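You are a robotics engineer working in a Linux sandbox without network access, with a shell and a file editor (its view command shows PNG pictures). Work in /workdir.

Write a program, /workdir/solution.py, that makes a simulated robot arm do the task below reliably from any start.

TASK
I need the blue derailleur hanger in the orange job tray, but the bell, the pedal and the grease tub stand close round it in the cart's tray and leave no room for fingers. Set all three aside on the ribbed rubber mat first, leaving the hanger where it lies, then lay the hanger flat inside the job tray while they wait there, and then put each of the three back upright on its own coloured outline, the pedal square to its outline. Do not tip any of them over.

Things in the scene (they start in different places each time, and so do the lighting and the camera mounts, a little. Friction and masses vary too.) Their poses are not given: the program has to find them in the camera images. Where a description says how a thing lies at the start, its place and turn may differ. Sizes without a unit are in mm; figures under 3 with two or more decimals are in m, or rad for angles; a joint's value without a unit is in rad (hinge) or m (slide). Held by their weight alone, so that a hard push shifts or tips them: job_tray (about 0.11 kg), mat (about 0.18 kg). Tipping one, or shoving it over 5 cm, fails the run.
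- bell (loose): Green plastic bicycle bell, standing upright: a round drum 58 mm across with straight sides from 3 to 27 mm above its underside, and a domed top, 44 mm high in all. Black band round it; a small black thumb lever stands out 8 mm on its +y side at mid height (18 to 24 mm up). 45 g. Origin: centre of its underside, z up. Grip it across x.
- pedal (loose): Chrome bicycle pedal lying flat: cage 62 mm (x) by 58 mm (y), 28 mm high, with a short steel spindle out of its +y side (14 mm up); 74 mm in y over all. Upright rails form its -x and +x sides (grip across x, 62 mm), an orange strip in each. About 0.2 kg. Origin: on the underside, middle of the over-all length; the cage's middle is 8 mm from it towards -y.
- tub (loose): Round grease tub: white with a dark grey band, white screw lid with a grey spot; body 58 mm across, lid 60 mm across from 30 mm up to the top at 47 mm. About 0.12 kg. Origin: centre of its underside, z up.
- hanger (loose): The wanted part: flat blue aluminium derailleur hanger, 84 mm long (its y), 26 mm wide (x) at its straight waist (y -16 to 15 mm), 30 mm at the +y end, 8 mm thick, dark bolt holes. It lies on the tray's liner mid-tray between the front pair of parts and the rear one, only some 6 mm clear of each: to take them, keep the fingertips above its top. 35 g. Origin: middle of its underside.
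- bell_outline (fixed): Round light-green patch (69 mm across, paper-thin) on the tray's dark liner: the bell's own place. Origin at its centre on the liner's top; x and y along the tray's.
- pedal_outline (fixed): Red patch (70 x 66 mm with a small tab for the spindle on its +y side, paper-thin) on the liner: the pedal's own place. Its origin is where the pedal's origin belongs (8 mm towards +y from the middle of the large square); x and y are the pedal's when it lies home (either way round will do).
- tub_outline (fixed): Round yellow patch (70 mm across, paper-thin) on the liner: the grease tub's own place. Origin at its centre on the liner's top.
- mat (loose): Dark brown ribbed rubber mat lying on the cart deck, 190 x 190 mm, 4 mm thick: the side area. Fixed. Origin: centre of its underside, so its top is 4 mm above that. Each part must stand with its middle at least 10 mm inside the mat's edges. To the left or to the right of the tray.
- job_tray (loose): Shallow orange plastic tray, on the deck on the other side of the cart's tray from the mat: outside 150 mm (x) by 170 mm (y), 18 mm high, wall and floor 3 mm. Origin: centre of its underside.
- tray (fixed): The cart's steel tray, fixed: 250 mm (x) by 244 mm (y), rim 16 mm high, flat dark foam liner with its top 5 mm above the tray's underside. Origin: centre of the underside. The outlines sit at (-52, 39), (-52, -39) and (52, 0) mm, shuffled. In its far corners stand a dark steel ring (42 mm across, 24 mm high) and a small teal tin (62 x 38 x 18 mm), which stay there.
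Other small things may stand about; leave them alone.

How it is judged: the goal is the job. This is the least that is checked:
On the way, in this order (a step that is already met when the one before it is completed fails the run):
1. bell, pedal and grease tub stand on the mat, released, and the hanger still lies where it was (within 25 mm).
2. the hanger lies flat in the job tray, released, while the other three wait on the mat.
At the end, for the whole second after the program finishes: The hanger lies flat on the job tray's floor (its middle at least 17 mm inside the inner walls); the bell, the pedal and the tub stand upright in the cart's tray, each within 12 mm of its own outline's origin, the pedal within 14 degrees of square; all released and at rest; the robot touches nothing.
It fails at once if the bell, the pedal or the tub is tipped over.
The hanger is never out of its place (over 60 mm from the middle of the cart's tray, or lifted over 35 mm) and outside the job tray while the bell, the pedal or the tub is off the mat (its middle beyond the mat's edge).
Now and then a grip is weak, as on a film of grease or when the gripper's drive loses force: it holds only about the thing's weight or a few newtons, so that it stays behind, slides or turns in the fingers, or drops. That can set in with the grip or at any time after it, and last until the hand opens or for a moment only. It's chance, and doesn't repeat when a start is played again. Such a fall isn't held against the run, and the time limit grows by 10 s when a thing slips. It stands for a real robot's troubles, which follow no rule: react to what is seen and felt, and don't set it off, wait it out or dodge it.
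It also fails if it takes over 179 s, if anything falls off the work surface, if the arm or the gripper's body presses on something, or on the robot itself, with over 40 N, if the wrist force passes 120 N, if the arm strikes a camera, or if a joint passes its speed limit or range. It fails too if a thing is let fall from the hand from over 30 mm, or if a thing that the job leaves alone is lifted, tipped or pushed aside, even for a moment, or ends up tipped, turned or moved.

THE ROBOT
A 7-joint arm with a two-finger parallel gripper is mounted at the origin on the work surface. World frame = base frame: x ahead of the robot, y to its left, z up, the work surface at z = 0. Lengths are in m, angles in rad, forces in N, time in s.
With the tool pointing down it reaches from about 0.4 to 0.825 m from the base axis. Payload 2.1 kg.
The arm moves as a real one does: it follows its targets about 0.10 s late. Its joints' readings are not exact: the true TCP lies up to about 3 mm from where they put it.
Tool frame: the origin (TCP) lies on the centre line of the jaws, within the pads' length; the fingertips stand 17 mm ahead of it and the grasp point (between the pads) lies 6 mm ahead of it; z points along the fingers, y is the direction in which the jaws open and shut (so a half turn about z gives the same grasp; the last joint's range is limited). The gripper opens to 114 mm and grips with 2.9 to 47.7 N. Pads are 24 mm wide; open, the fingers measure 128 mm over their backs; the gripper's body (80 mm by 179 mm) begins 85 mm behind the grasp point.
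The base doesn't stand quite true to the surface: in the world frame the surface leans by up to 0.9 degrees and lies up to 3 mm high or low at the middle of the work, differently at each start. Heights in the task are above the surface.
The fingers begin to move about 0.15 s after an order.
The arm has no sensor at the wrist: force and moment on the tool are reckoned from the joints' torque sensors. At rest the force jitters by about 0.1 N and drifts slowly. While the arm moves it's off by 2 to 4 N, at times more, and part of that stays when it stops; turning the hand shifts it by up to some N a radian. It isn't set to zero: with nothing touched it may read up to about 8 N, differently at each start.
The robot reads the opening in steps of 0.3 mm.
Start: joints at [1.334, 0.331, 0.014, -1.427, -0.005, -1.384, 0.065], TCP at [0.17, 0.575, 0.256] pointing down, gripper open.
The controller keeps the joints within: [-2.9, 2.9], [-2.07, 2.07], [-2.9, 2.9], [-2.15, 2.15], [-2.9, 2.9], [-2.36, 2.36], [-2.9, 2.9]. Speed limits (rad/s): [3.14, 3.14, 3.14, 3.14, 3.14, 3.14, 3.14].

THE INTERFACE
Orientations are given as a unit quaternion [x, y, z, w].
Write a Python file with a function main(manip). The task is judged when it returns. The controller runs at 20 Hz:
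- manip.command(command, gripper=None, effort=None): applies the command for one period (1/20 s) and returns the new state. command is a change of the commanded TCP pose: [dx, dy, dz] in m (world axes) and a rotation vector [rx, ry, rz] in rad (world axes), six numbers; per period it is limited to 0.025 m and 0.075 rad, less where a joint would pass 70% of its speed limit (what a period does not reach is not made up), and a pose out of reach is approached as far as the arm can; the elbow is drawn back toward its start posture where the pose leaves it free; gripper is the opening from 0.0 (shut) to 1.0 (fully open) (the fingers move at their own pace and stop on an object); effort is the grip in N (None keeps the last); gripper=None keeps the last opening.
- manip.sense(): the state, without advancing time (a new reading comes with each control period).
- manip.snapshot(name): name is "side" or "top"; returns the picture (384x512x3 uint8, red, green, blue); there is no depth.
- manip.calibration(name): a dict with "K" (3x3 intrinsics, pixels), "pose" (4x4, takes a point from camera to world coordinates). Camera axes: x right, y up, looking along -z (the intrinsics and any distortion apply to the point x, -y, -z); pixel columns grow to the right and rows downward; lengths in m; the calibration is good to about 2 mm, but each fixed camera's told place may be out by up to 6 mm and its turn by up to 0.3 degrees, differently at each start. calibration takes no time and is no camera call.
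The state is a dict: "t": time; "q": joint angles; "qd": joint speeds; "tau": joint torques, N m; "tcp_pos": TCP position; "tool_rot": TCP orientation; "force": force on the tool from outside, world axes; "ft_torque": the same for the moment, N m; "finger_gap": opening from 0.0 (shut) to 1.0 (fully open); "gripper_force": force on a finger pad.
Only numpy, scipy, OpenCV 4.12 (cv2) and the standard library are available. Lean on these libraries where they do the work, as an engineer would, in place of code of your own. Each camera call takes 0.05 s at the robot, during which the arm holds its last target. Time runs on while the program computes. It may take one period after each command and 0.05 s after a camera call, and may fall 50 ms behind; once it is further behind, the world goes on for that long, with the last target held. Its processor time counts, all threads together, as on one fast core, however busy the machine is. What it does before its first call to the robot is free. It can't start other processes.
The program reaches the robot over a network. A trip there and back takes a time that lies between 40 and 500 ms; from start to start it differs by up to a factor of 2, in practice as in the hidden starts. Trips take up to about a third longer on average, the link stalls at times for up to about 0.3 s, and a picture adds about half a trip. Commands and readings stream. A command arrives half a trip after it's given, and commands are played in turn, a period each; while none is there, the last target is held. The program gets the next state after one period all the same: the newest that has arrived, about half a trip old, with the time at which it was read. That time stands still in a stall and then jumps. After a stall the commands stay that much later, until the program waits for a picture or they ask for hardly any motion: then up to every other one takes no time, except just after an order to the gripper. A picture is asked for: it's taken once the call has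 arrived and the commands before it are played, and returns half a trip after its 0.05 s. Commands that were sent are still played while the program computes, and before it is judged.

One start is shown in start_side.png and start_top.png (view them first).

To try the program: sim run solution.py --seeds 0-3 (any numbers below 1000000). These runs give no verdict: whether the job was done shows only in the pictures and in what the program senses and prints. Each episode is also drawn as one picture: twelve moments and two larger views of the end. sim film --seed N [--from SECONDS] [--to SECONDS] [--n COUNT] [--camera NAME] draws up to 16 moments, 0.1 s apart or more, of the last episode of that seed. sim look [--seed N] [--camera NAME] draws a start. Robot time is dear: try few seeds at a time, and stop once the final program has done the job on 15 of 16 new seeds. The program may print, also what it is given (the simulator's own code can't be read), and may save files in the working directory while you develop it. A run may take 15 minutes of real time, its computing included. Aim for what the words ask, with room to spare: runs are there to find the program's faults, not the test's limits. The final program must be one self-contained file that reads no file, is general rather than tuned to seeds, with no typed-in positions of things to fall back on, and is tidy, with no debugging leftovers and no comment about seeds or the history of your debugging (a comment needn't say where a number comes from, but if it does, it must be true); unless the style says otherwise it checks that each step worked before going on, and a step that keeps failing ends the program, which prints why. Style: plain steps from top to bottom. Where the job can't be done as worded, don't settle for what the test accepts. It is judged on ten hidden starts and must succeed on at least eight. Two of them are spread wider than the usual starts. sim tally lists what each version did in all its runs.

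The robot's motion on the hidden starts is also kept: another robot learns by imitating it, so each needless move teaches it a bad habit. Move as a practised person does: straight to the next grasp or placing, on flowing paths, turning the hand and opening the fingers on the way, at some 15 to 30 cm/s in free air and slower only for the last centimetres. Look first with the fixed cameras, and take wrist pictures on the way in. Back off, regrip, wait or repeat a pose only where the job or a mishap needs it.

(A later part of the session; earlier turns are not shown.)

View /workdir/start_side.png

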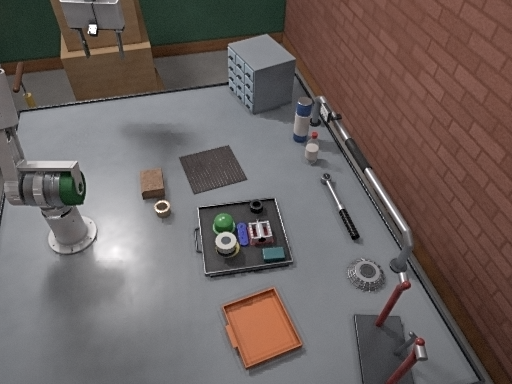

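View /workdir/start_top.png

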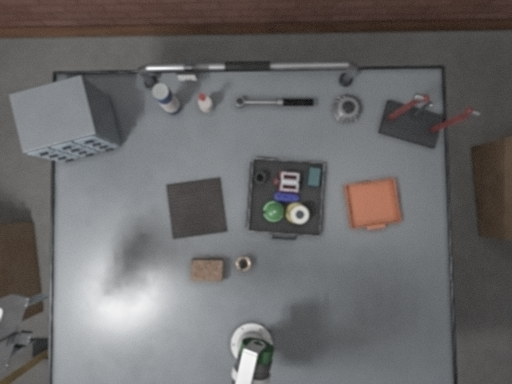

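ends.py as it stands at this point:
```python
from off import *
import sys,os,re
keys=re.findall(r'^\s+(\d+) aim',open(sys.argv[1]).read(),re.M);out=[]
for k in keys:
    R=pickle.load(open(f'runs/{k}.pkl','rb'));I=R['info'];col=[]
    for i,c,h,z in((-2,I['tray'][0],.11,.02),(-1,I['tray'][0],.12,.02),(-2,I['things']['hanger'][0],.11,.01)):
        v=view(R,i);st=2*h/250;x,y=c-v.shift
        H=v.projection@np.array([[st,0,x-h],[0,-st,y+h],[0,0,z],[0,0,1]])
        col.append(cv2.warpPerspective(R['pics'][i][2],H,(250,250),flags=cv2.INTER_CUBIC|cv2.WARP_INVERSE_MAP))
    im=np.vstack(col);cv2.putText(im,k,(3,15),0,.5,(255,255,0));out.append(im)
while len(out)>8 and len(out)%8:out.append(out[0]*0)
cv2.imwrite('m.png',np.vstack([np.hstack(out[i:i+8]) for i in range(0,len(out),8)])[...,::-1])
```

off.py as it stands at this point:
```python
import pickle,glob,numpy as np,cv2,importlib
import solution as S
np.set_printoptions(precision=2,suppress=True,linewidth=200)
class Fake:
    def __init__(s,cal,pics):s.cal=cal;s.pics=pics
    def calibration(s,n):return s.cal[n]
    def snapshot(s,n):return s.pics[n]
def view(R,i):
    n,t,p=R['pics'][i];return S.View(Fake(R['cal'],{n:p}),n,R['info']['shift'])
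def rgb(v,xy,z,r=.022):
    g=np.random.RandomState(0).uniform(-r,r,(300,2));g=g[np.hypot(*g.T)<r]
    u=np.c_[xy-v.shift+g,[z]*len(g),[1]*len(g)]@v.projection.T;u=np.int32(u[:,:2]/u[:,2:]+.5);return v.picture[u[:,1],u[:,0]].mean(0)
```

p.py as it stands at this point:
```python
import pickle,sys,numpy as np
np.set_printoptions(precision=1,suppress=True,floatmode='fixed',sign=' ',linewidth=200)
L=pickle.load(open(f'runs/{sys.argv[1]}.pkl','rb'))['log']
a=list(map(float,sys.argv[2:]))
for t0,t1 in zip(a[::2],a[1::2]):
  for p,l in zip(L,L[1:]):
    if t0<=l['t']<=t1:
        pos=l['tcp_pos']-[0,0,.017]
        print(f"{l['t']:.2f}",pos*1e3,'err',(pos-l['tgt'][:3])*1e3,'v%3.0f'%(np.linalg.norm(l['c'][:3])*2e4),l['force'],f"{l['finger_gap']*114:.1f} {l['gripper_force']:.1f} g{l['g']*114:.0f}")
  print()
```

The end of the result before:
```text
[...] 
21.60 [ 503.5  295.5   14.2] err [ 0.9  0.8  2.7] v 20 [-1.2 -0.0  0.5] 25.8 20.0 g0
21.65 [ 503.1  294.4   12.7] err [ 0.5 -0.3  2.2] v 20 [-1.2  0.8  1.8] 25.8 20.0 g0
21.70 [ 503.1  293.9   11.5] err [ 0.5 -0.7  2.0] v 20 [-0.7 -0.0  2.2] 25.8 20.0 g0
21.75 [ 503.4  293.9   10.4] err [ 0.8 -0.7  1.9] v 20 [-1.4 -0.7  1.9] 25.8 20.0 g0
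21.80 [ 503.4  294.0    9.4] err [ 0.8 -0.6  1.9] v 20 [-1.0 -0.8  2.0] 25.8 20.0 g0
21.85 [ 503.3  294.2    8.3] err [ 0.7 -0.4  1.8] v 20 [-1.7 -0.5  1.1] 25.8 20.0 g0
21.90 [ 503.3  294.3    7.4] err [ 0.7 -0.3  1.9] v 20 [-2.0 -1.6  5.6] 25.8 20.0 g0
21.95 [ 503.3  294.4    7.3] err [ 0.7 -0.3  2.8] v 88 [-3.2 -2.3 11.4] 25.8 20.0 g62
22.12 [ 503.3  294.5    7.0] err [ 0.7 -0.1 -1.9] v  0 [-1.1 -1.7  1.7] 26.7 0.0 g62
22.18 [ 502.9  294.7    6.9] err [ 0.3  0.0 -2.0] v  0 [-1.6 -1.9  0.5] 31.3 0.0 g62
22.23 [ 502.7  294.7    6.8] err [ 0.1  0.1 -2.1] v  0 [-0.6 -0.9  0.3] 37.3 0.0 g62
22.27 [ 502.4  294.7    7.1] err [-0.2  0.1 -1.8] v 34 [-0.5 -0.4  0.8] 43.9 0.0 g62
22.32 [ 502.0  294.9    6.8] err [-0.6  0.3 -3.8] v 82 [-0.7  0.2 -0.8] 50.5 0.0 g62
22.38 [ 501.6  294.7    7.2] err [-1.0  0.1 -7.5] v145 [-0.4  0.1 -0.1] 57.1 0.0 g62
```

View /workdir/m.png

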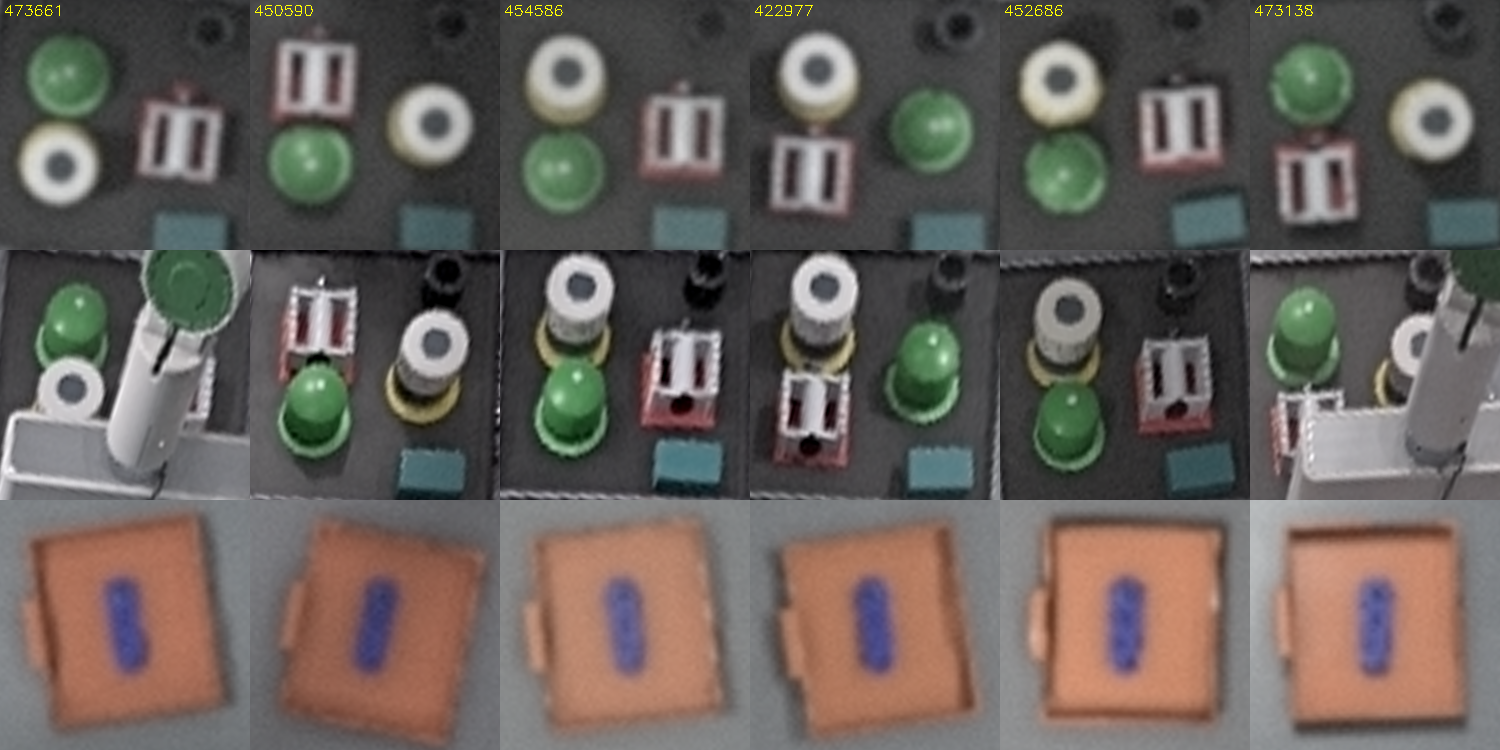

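```bash
cd /workdir; cat > inject.py <<'E'
_st = dict(n=0, at=None, left=0, rng=None, count=0, last=False)
def INJECT(c, g, e, log, J):
    a = J[0]; s = _st
    if s['rng'] is None: s['rng'] = np.random.RandomState(int(abs(a.state['force'][0]) * 1e6) % 100000)
    if getattr(a, 'load_width', None) is None: s['n'] = 0; s['left'] = 0; return c, g, e
    if s['n'] == 0:
        s['at'] = s['rng'].randint(0, 26) if (not s['last'] and s['rng'].rand() < .6) else None
        s['last'] = s['at'] is not None
    if s['n'] == s['at']:
        s['left'] = 6; print(f"  [drop ordered t={a.state['t']:.1f} step {s['n']} width {a.load_width*1e3:.0f}]")
    s['n'] += 1
    if s['left']: s['left'] -= 1; g = (a.load_width + .004) / .114
    return c, g, e
E
cat solution.py harness_tail.py inject.py > devi.py; sim run devi.py --seeds 10-12 > r.log; cat r.log; python3 ends.py r.log
cat > anom.py <<'E'
import pickle,sys,re,numpy as np
for k in sys.argv[1:]:
    L=pickle.load(open(f'runs/{k}.pkl','rb'))['log'];o=[];run=[]
    for l in L:
        if l['g']==0 and (run or l['gripper_force']>14): run.append((l['finger_gap']*114,l['gripper_force'],l['t']))
        elif run: r=np.array(run);o.append('t%.0f %.1f-%.1f F%.0f'%(r[0,2],r[:,0].min(),r[:,0].max(),r[:,1].min()));run=[]
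    print(k,' | '.join(o))
E
python3 anom.py 473661 450590 454586 422977 452686 473138
```

```text
seed 10: ran (80.48 s, 0.53 s of it while the program computed)
  peaks (forces smoothed over 0.04 s; joint_speed as a share of its limit): {'wrist_N': 15.48, 'joint_speed': 0.24}
  printed:
      [drop ordered t=4.9 step 20 width 58]
    the bell slipped from the fingers
      [drop ordered t=14.4 step 22 width 62]
    the pedal slipped from the fingers
      [drop ordered t=28.0 step 5 width 26]
    the hanger slipped from the fingers
    the hanger is not in its place
      [drop ordered t=41.5 step 2 width 26]
    the hanger slipped from the fingers
    the hanger is not in its place
      [drop ordered t=60.0 step 9 width 62]
    the pedal slipped from the fingers
      [drop ordered t=69.4 step 6 width 57]
    the bell slipped from the fingers
    done: the hanger is in the job tray and the three parts are on their outlines
    454936 aim [ 3.6 -0.1  3.7 -1. ] {'hanger': [0.2, 2.4], 'tub': [-0.9, -2.3], 'pedal': [-2.0, -1.5], 'bell': [0.0, 0.0]} pedal yaw -0.6
seed 11: ran (46.63 s, 0.23 s of it while the program computed)
  peaks (forces smoothed over 0.04 s; joint_speed as a share of its limit): {'wrist_N': 12.35, 'joint_speed': 0.25}
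  printed:
      [drop ordered t=15.5 step 18 width 59]
    the tub slipped from the fingers
    done: the hanger is in the job tray and the three parts are on their outlines
    450745 aim [ 4.8 -0.1  4.1  0.2] {'hanger': [-2.5, 3.4], 'tub': [-1.4, 3.0], 'bell': [-1.8, 1.7], 'pedal': [-1.3, 3.4]} pedal yaw 0.6
seed 12: ran (23.57 s, 0.29 s of it while the program computed)
  peaks (forces smoothed over 0.04 s; joint_speed as a share of its limit): {'wrist_N': 11.33, 'joint_speed': 0.29}
  printed:
      [drop ordered t=4.3 step 11 width 59]
    the tub slipped from the fingers
      [drop ordered t=18.7 step 7 width 58]
    the bell slipped from the fingers
    stopped: cannot find the bell upright
    443111 aim [ 2.   0.2  3.4 -2.5] {'tub': [-3.4, 1.1], 'pedal': [-2.1, 3.0]} pedal yaw 11.8
seed 10 drawn, picture: /workdir/pics/film_43_10.png
seed 11 drawn, picture: /workdir/pics/film_43_11.png
seed 12 drawn, picture: /workdir/pics/film_43_12.png
3 run
473661 t4 59.4-59.4 F20 | t9 62.3-62.3 F20 | t15 57.7-57.7 F20 | t20 25.8-25.8 F20 | t26 57.7-57.7 F20 | t31 62.0-62.3 F20 | t36 59.4-59.4 F20
450590 t4 62.0-62.0 F20 | t9 59.2-59.2 F20 | t14 57.7-57.7 F20 | t19 25.8-25.8 F20 | t25 57.7-57.7 F20 | t30 59.2-59.2 F20 | t35 62.3-62.3 F20
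454586 t3 59.2-59.2 F20 | t9 62.3-62.3 F20 | t14 57.7-57.7 F20 | t19 25.8-25.8 F20 | t25 57.7-57.7 F20 | t30 62.3-62.3 F20 | t35 59.2-59.2 F20
422977 t4 59.4-59.4 F20 | t9 57.7-57.7 F20 | t14 62.0-62.0 F20 | t18 26.1-26.1 F20 | t24 62.3-62.3 F20 | t29 57.7-57.7 F20 | t34 59.4-59.4 F20
452686 t4 59.7-59.7 F20 | t9 62.0-62.0 F20 | t14 57.4-57.4 F20 | t20 25.8-25.8 F20 | t26 57.7-57.7 F20 | t31 62.0-62.0 F20 | t36 59.7-59.7 F20
473138 t4 62.6-62.6 F20 | t9 59.4-59.4 F20 | t14 57.7-57.7 F20 | t19 26.1-26.1 F20 | t25 57.7-57.7 F20 | t30 59.4-59.4 F20 | t36 62.3-62.3 F20
```

```bash
cd /workdir; cat > strip.py <<'E'
from off import *
import sys
R=pickle.load(open(f'runs/{sys.argv[1]}.pkl','rb'));t0,t1=map(float,sys.argv[2:4]);I=R['info'];out=[]
for e in R['ev']:
    if t0-.5<=float(e.split('=')[1].split()[0])<=t1:print(e)
for i,(n,t,p) in enumerate(R['pics']):
    if t0<=t<=t1:
        v=view(R,i);x,y=I['tray'][0];st=.001
        H=v.projection@np.array([[0,-st,x+.16],[-st,0,y+.46],[0,0,.01],[0,0,1]])
        im=cv2.warpPerspective(p,H,(920,340),flags=cv2.INTER_CUBIC|cv2.WARP_INVERSE_MAP);cv2.putText(im,'%.1f'%t,(3,20),0,.7,(255,255,0),2);out.append(im)
if len(out)%2:out.append(out[0]*0)
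cv2.imwrite(sys.argv[4],np.vstack([np.hstack(out[i:i+2]) for i in range(0,len(out),2)])[...,::-1])
E
python3 strip.py 443111 3 25 a.png; python3 strip.py 454936 27 52 b.png
```

View /workdir/a.png

View /workdir/b.png

```text
  t=3.3 z=31.9 aim=[0. 0. 0. 0.] 
  t=6.6 z=100.1 aim=[0. 0. 0. 0.] 
  t=7.9 z=26.4 aim=[0. 0. 0. 0.]  bell:0.90[-0.1 -0.4] pedal:0.86[0.4 0.1]-0d hanger:0.88[-0.1  0.4]2d
  t=10.2 z=27.0 aim=[0. 0. 0. 0.]  bell:0.91[-0.2 -0.2] pedal:0.90[-0.2  0.1]-1d hanger:0.88[0.  0.6]-1d
  t=12.7 z=23.9 aim=[ 1.3  0.2  2.1 -0.7]  tub*:0.96[-3.5  1.2]
  t=15.4 z=20.1 aim=[ 1.3  0.2  2.1 -0.7]  bell:0.89[-0.3  0.7] hanger:0.85[-4.1 -0.4]-2d
  t=17.9 z=25.3 aim=[ 2.   0.2  3.4 -2.5]  tub:0.98[ 0.  -0.1] pedal*:0.89[-2.2  3.1]-0d
  t=21.0 z=100.3 aim=[ 2.   0.2  3.4 -2.5]  tub:0.98[-0. -0.] pedal:0.90[0.1 0.1]0d
  t=22.0 z=99.2 aim=[ 2.   0.2  3.4 -2.5]  tub:0.98[0. 0.] pedal:0.90[-0.  -0.1]-0d hanger:0.86[1.7 2.2]1d
  t=27.3 z=7.2 aim=[ 2.5 -0.   3.7 -1. ]  bell:0.93[-0.3 -0. ] tub*:0.95[-0.   2.8] pedal:0.90[ 0.1 -0.3]-0d
  t=30.3 z=97.4 aim=[ 2.5 -0.   3.7 -1. ]  bell:0.93[0.1 0.2] pedal:0.92[-0.3  0.3]-1d
  t=32.0 z=7.5 aim=[ 2.5 -0.   3.7 -1. ]  bell:0.93[-0.1 -0.2] tub:0.97[-0.  -0.1] pedal:0.91[ 0.3 -0.1]1d
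  t=34.5 z=8.7 aim=[ 2.5 -0.   3.7 -1. ]  bell:0.93[0.1 0.2] tub:0.97[-0.  -0.2] pedal:0.92[ 0.3 -0.5]-0d
  t=37.6 z=29.8 aim=[ 2.5 -0.   3.7 -1. ]  hanger*:0.95[ -3.8 -26. ]-3d
  t=37.7 z=25.4 aim=[ 2.5 -0.   3.7 -1. ]  hanger:0.97[-0.3 -1.7]-0d
  t=40.9 z=7.7 aim=[ 2.5 -0.   3.7 -1. ]  bell:0.93[ 0.  -0.1] tub:0.97[-0.   0.1] pedal:0.93[0.1 0.1]0d
  t=43.7 z=97.2 aim=[ 2.5 -0.   3.7 -1. ]  bell:0.94[0.2 0.1] tub:0.96[0.1 0.3] pedal:0.91[-0.5  0.6]-1d hanger*:0.90[ -4.9 -26. ]-1d
  t=45.5 z=30.2 aim=[ 2.5 -0.   3.7 -1. ]  hanger:0.96[-0.8 -3.8]-0d
  t=45.7 z=25.6 aim=[ 2.5 -0.   3.7 -1. ]  hanger:0.97[ 0.  -0.4]0d
  t=48.9 z=7.7 aim=[ 2.5 -0.   3.7 -1. ]  bell:0.93[-0.  -0.2] tub:0.97[-0.2 -0.3] pedal:0.92[ 0.5 -0.6]1d
  t=50.6 z=8.3 aim=[ 2.5 -0.   3.7 -1. ]  bell:0.93[0.  0.1] tub:0.97[ 0.  -0.1] pedal:0.93[-0.1  0. ]-1d
```

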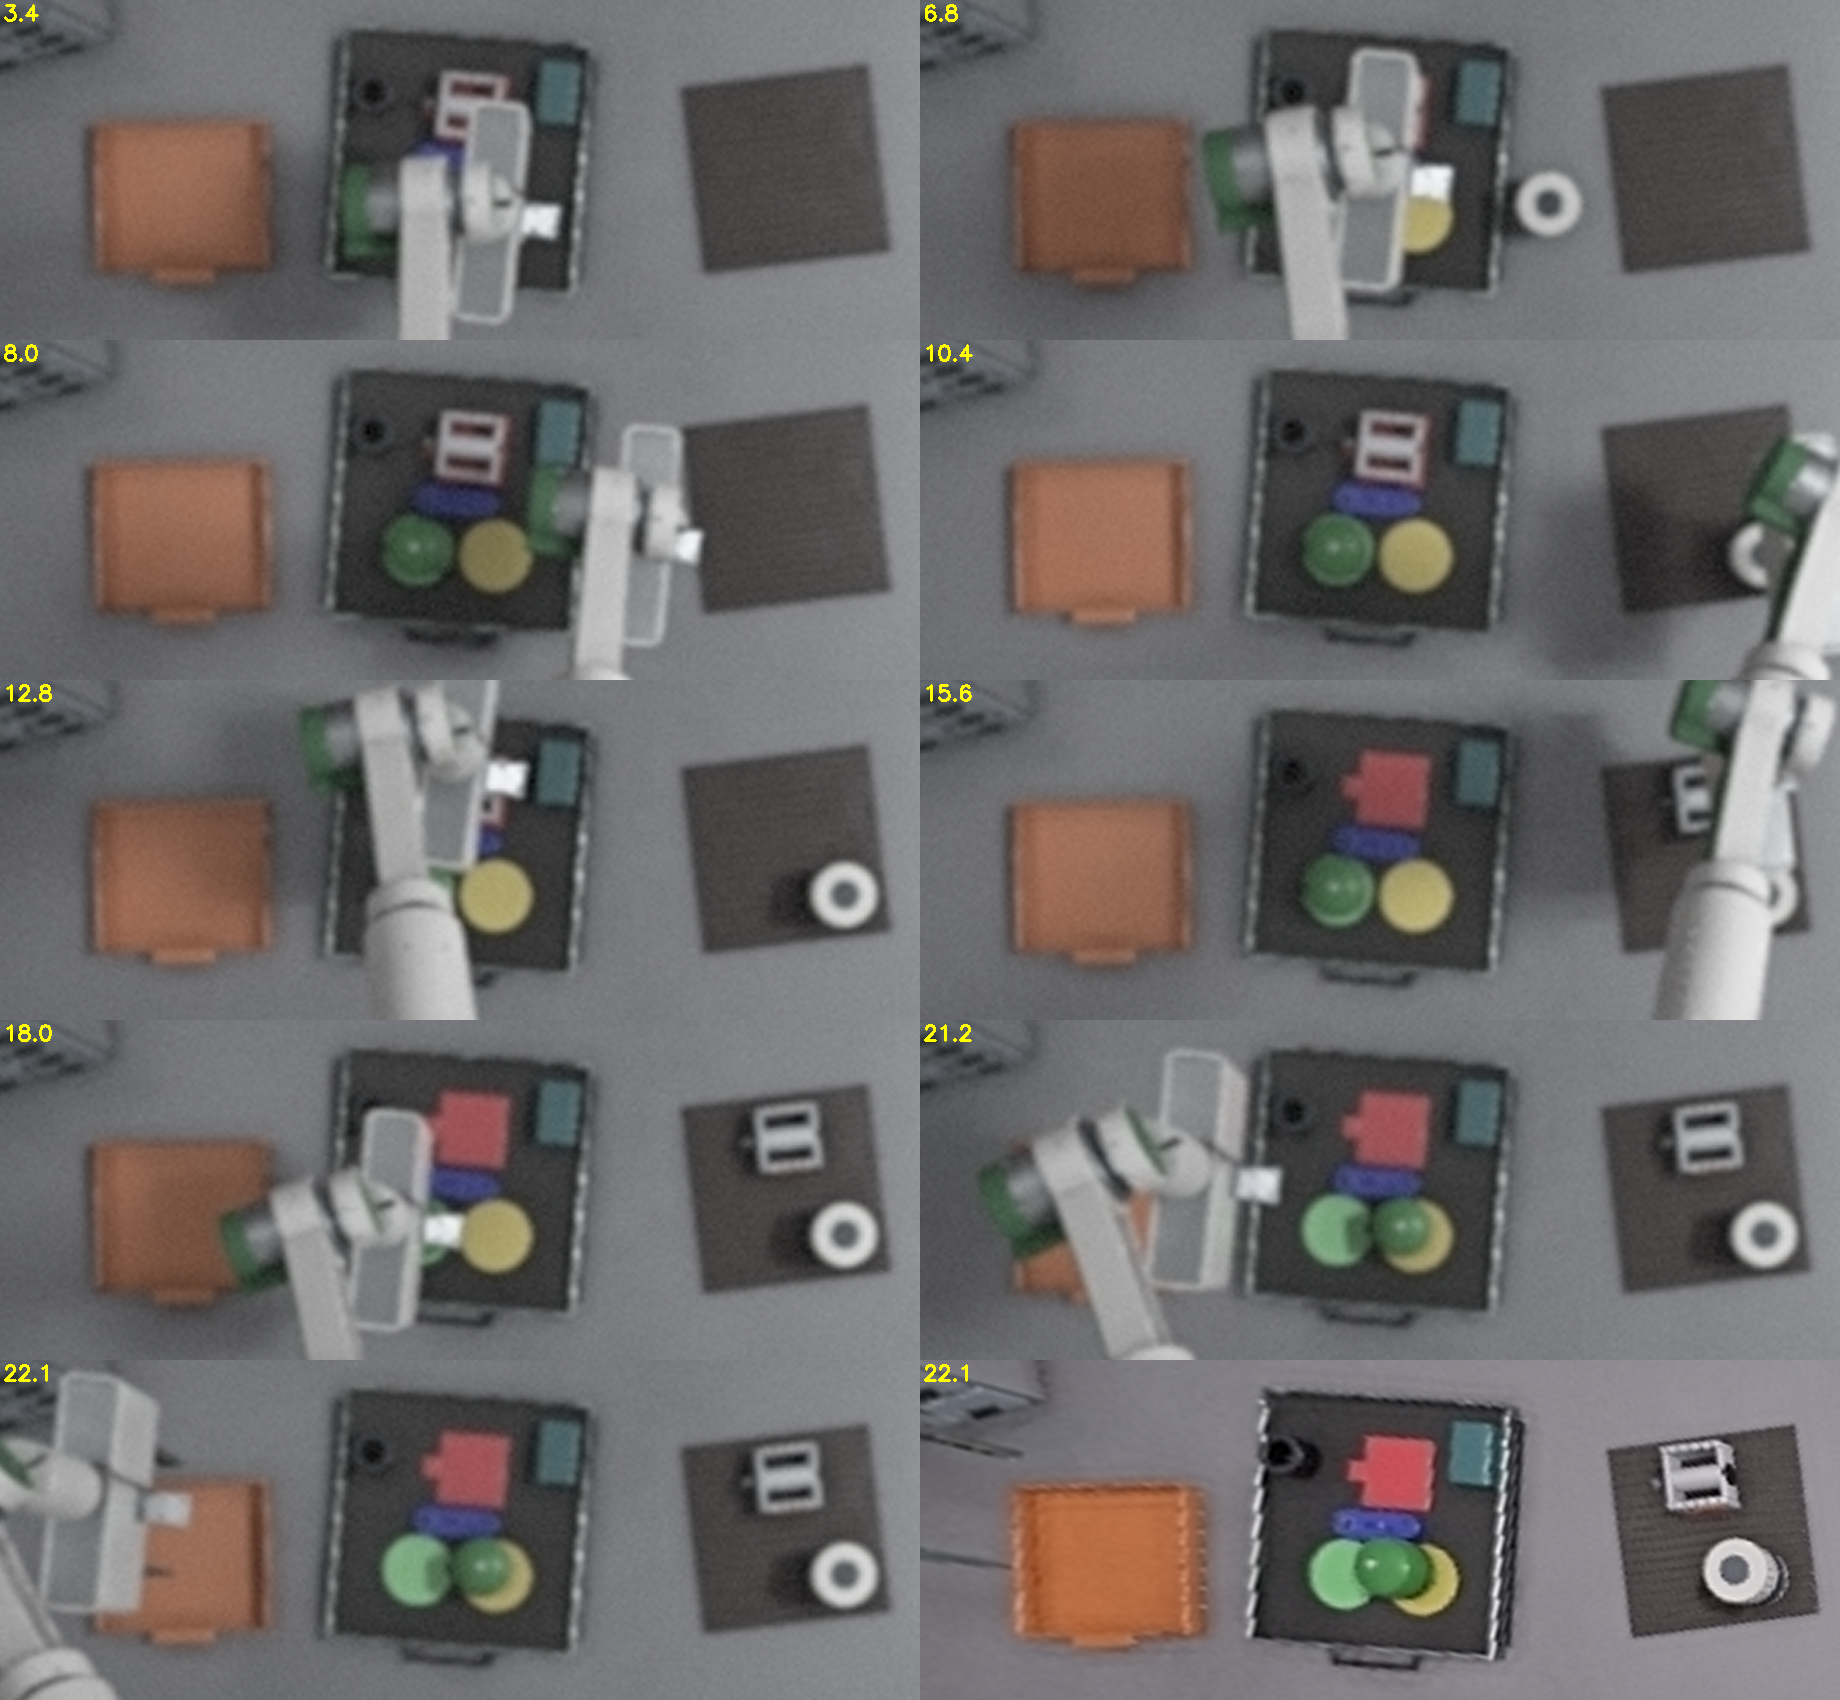

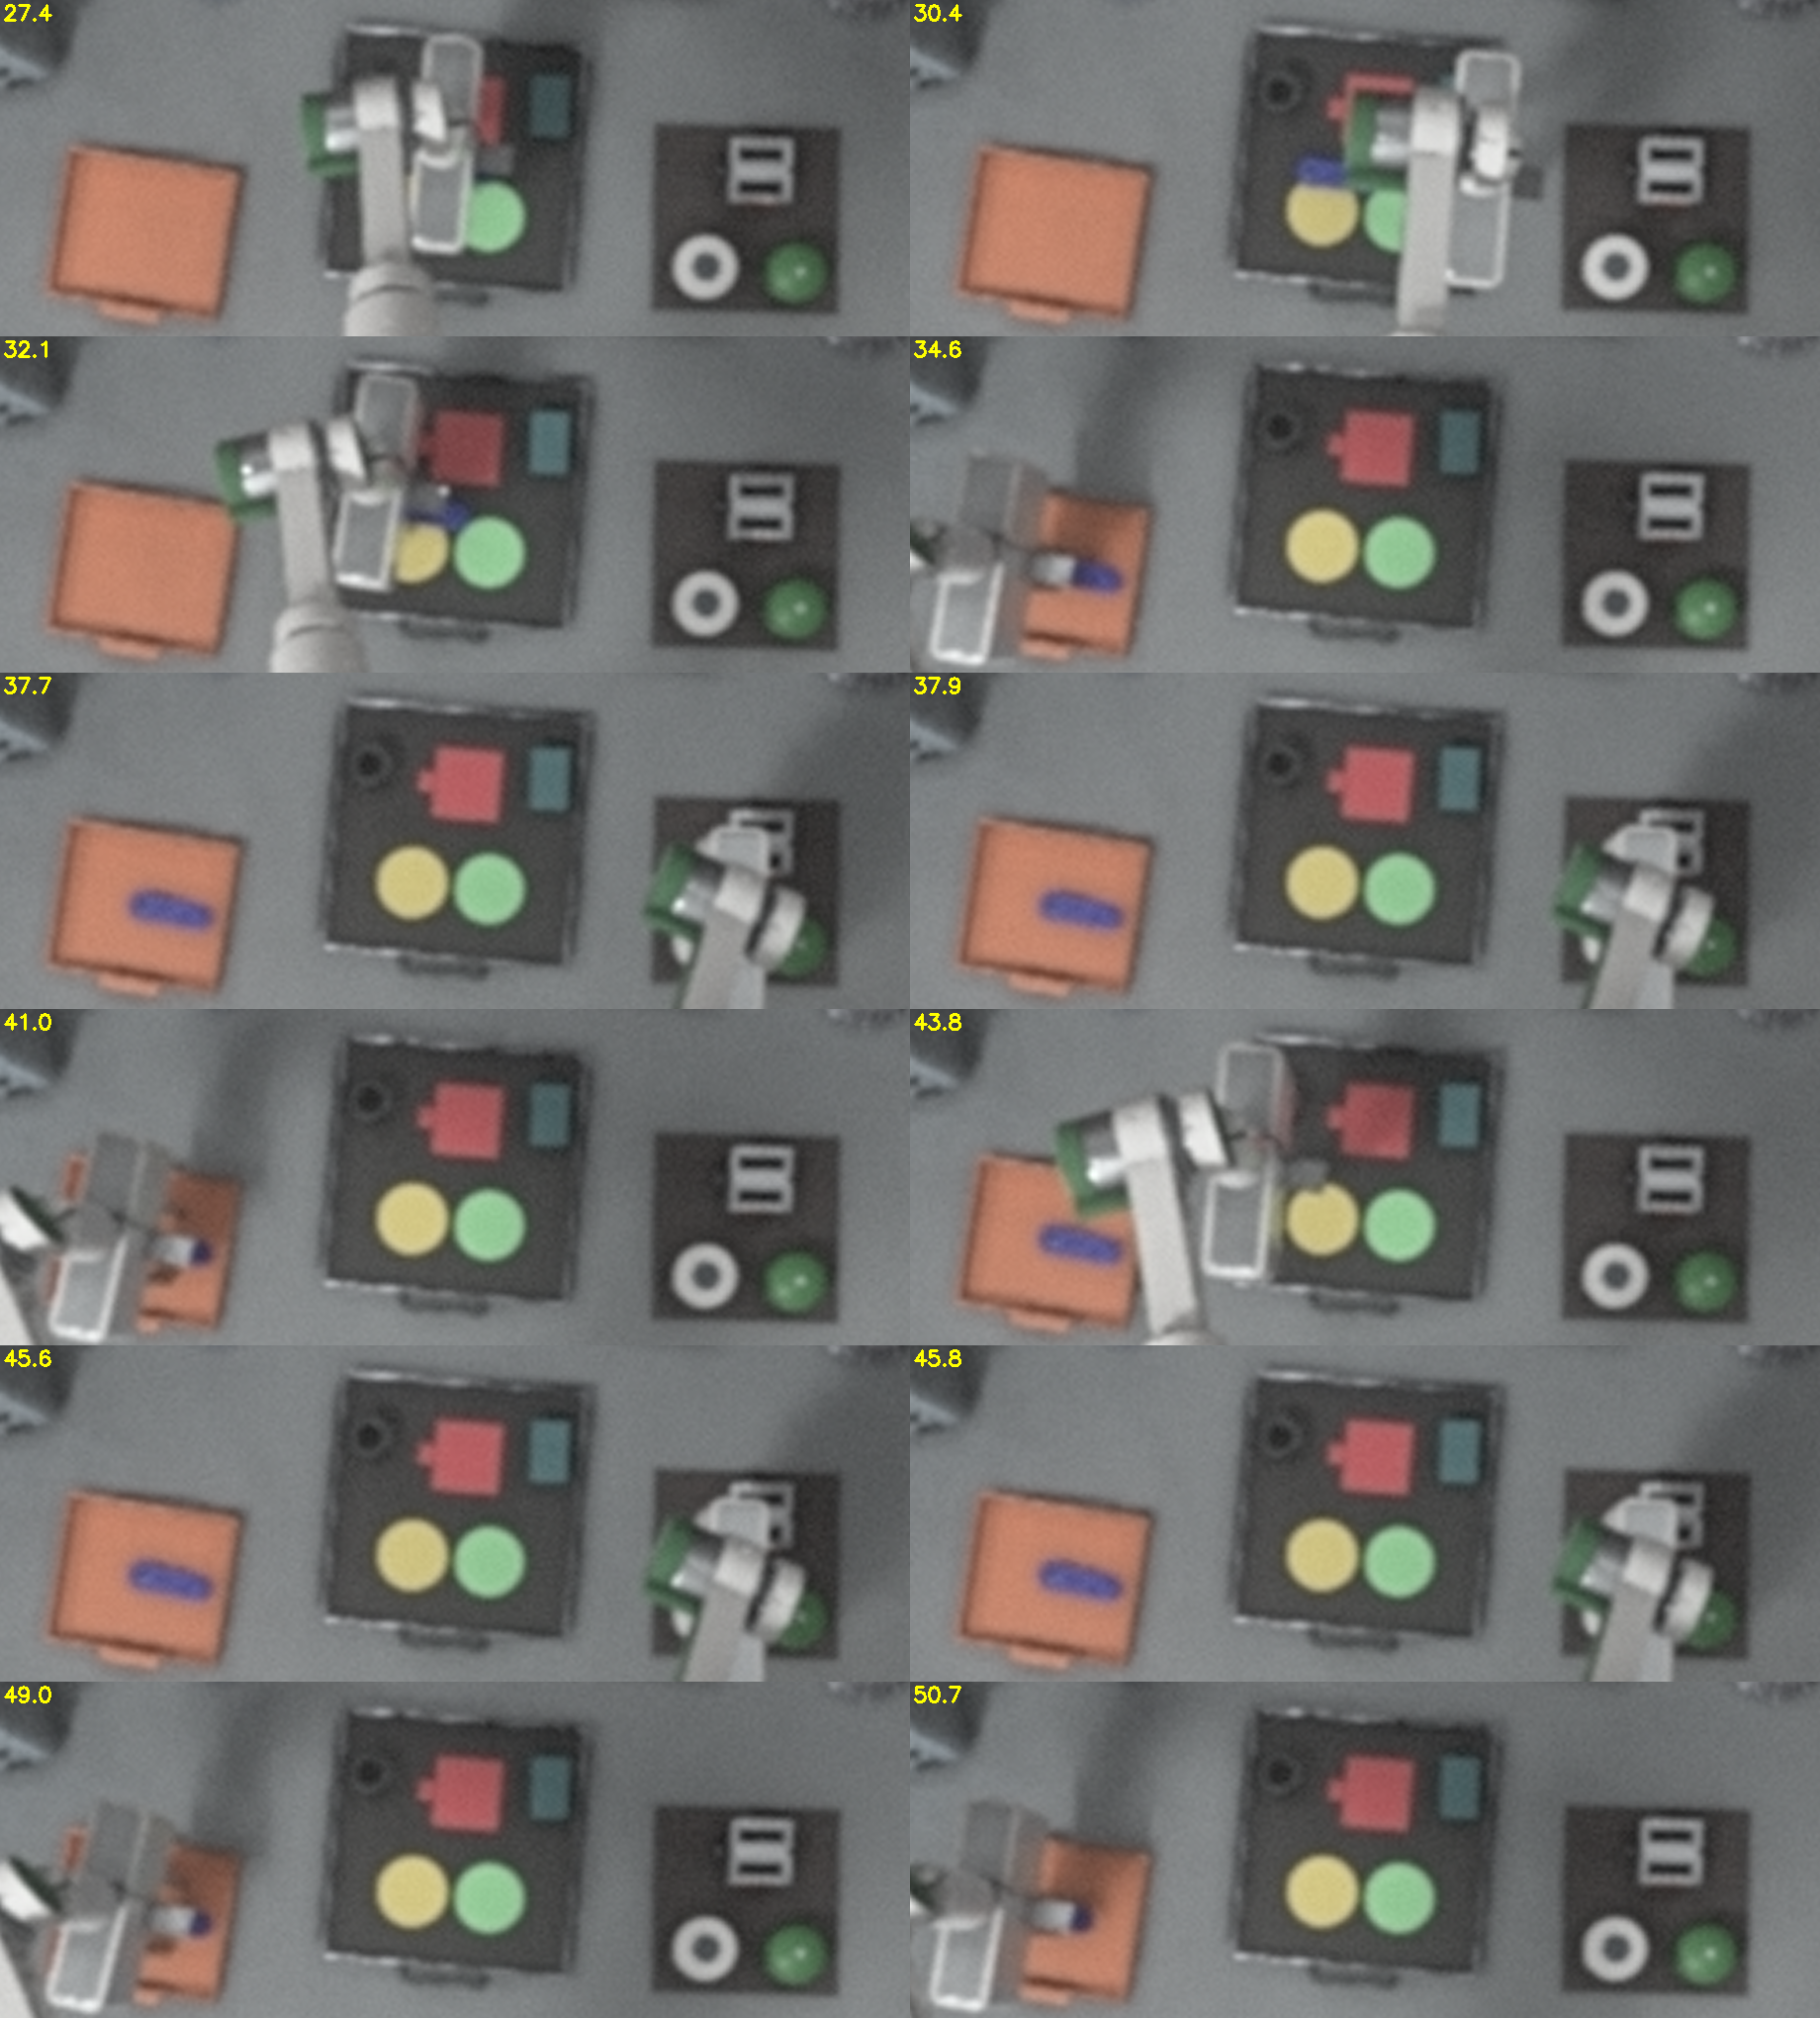

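```bash
cd /workdir; cat > t3.py <<'E'
from off import *
feats={'old':S.greenness,
'a':lambda r,g,b:np.maximum(g-np.maximum(r,b),0)/(g+5)*np.clip((190-g)/40,0,1),
'b':lambda r,g,b:np.maximum(g-np.maximum(r,b),0)*np.clip((190-g)/50,0,1),
'c':lambda r,g,b:np.maximum(g-(r+b)/2,0)/(g+5)*np.clip((175-r)/70,0,1),
'd':lambda r,g,b:np.maximum(g-np.maximum(r,b),0)/(g+5)*np.clip((160-r)/70,0,1)}
S.LOOKS['bell'].good=0
D=[pickle.load(open(f,'rb')) for f in sorted(glob.glob('data/s*.pkl'))]
sc=[S.Scene(Fake({n:d[n+'_cal'] for n in('top','side')},d)) for d in D]
RR=[pickle.load(open(f,'rb')) for f in sorted(glob.glob('runs/*.pkl'))]
R0=pickle.load(open('runs/443111.pkl','rb'))
for k,f in feats.items():
    S.LOOKS['bell'].colour=f
    P=[s.view.find('bell',s.tray.xy,.027,.085) for s in sc]
    loc=np.array([s.tray.local(p.xy) for s,p in zip(sc,P)]);sl=np.array([(-52,39),(-52,-39),(52,0)])
    e=np.array([l-sl[np.linalg.norm(sl-l,axis=1).argmin()] for l in loc])
    print(k,'start',np.sort([p.score for p in P])[[0,1,12]],e.mean(0),e.std(0))
    tr=S.Pose(*R0['info']['tray']);p=view(R0,-2).find('bell',tr.xy,.027,.1);print('  dropped %.2f'%p.score,tr.local(p.xy))
    m=[];b=[]
    for R in RR:
        if len(R['pics'])!=18:continue
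        tr=S.Pose(*R['info']['tray']);m.append(view(R,8).find('bell',tr.world((0,-300*np.sign(R['info']['things']['hanger'][0][1]-tr.xy[1]))),.026,.14).score)
        b.append(view(R,9).find('bell',tr.xy,.027,.1).score)
    print('  mat',np.sort(m)[:3],'bare',np.sort(b)[-3:])
E
python3 t3.py
```

```text
old start [0.83 0.86 0.9 ] [-2.38  0.4 ] [1.8  1.75]
  dropped 0.69 [-56.85  38.67]
  mat [0.8  0.85 0.87] bare [0.47 0.47 0.62]
a start [0.73 0.73 0.8 ] [-2.34  0.62] [2.16 2.09]
  dropped 0.72 [-48.25 -23.8 ]
  mat [0.59 0.74 0.75] bare [0.31 0.34 0.47]
b start [0.75 0.78 0.89] [-2.45  0.09] [2.61 2.66]
  dropped 0.80 [-47.5  -28.15]
  mat [0.84 0.9  0.91] bare [0.29 0.31 0.51]
c start [0.74 0.76 0.84] [-2.15  0.64] [1.52 1.97]
  dropped 0.76 [-48.82 -24.86]
  mat [0.68 0.74 0.76] bare [0.54 0.55 0.57]
d start [0.67 0.67 0.76] [-1.72  0.47] [1.92 3.22]
  dropped 0.70 [-48.4  -22.37]
  mat [0.53 0.63 0.67] bare [0.41 0.45 0.48]
/workdir/solution.py:224: RuntimeWarning: invalid value encountered in multiply
  score *= look.tint(*(cv2.matchTemplate(layer, shape / shape.sum(), cv2.TM_CCORR)
```

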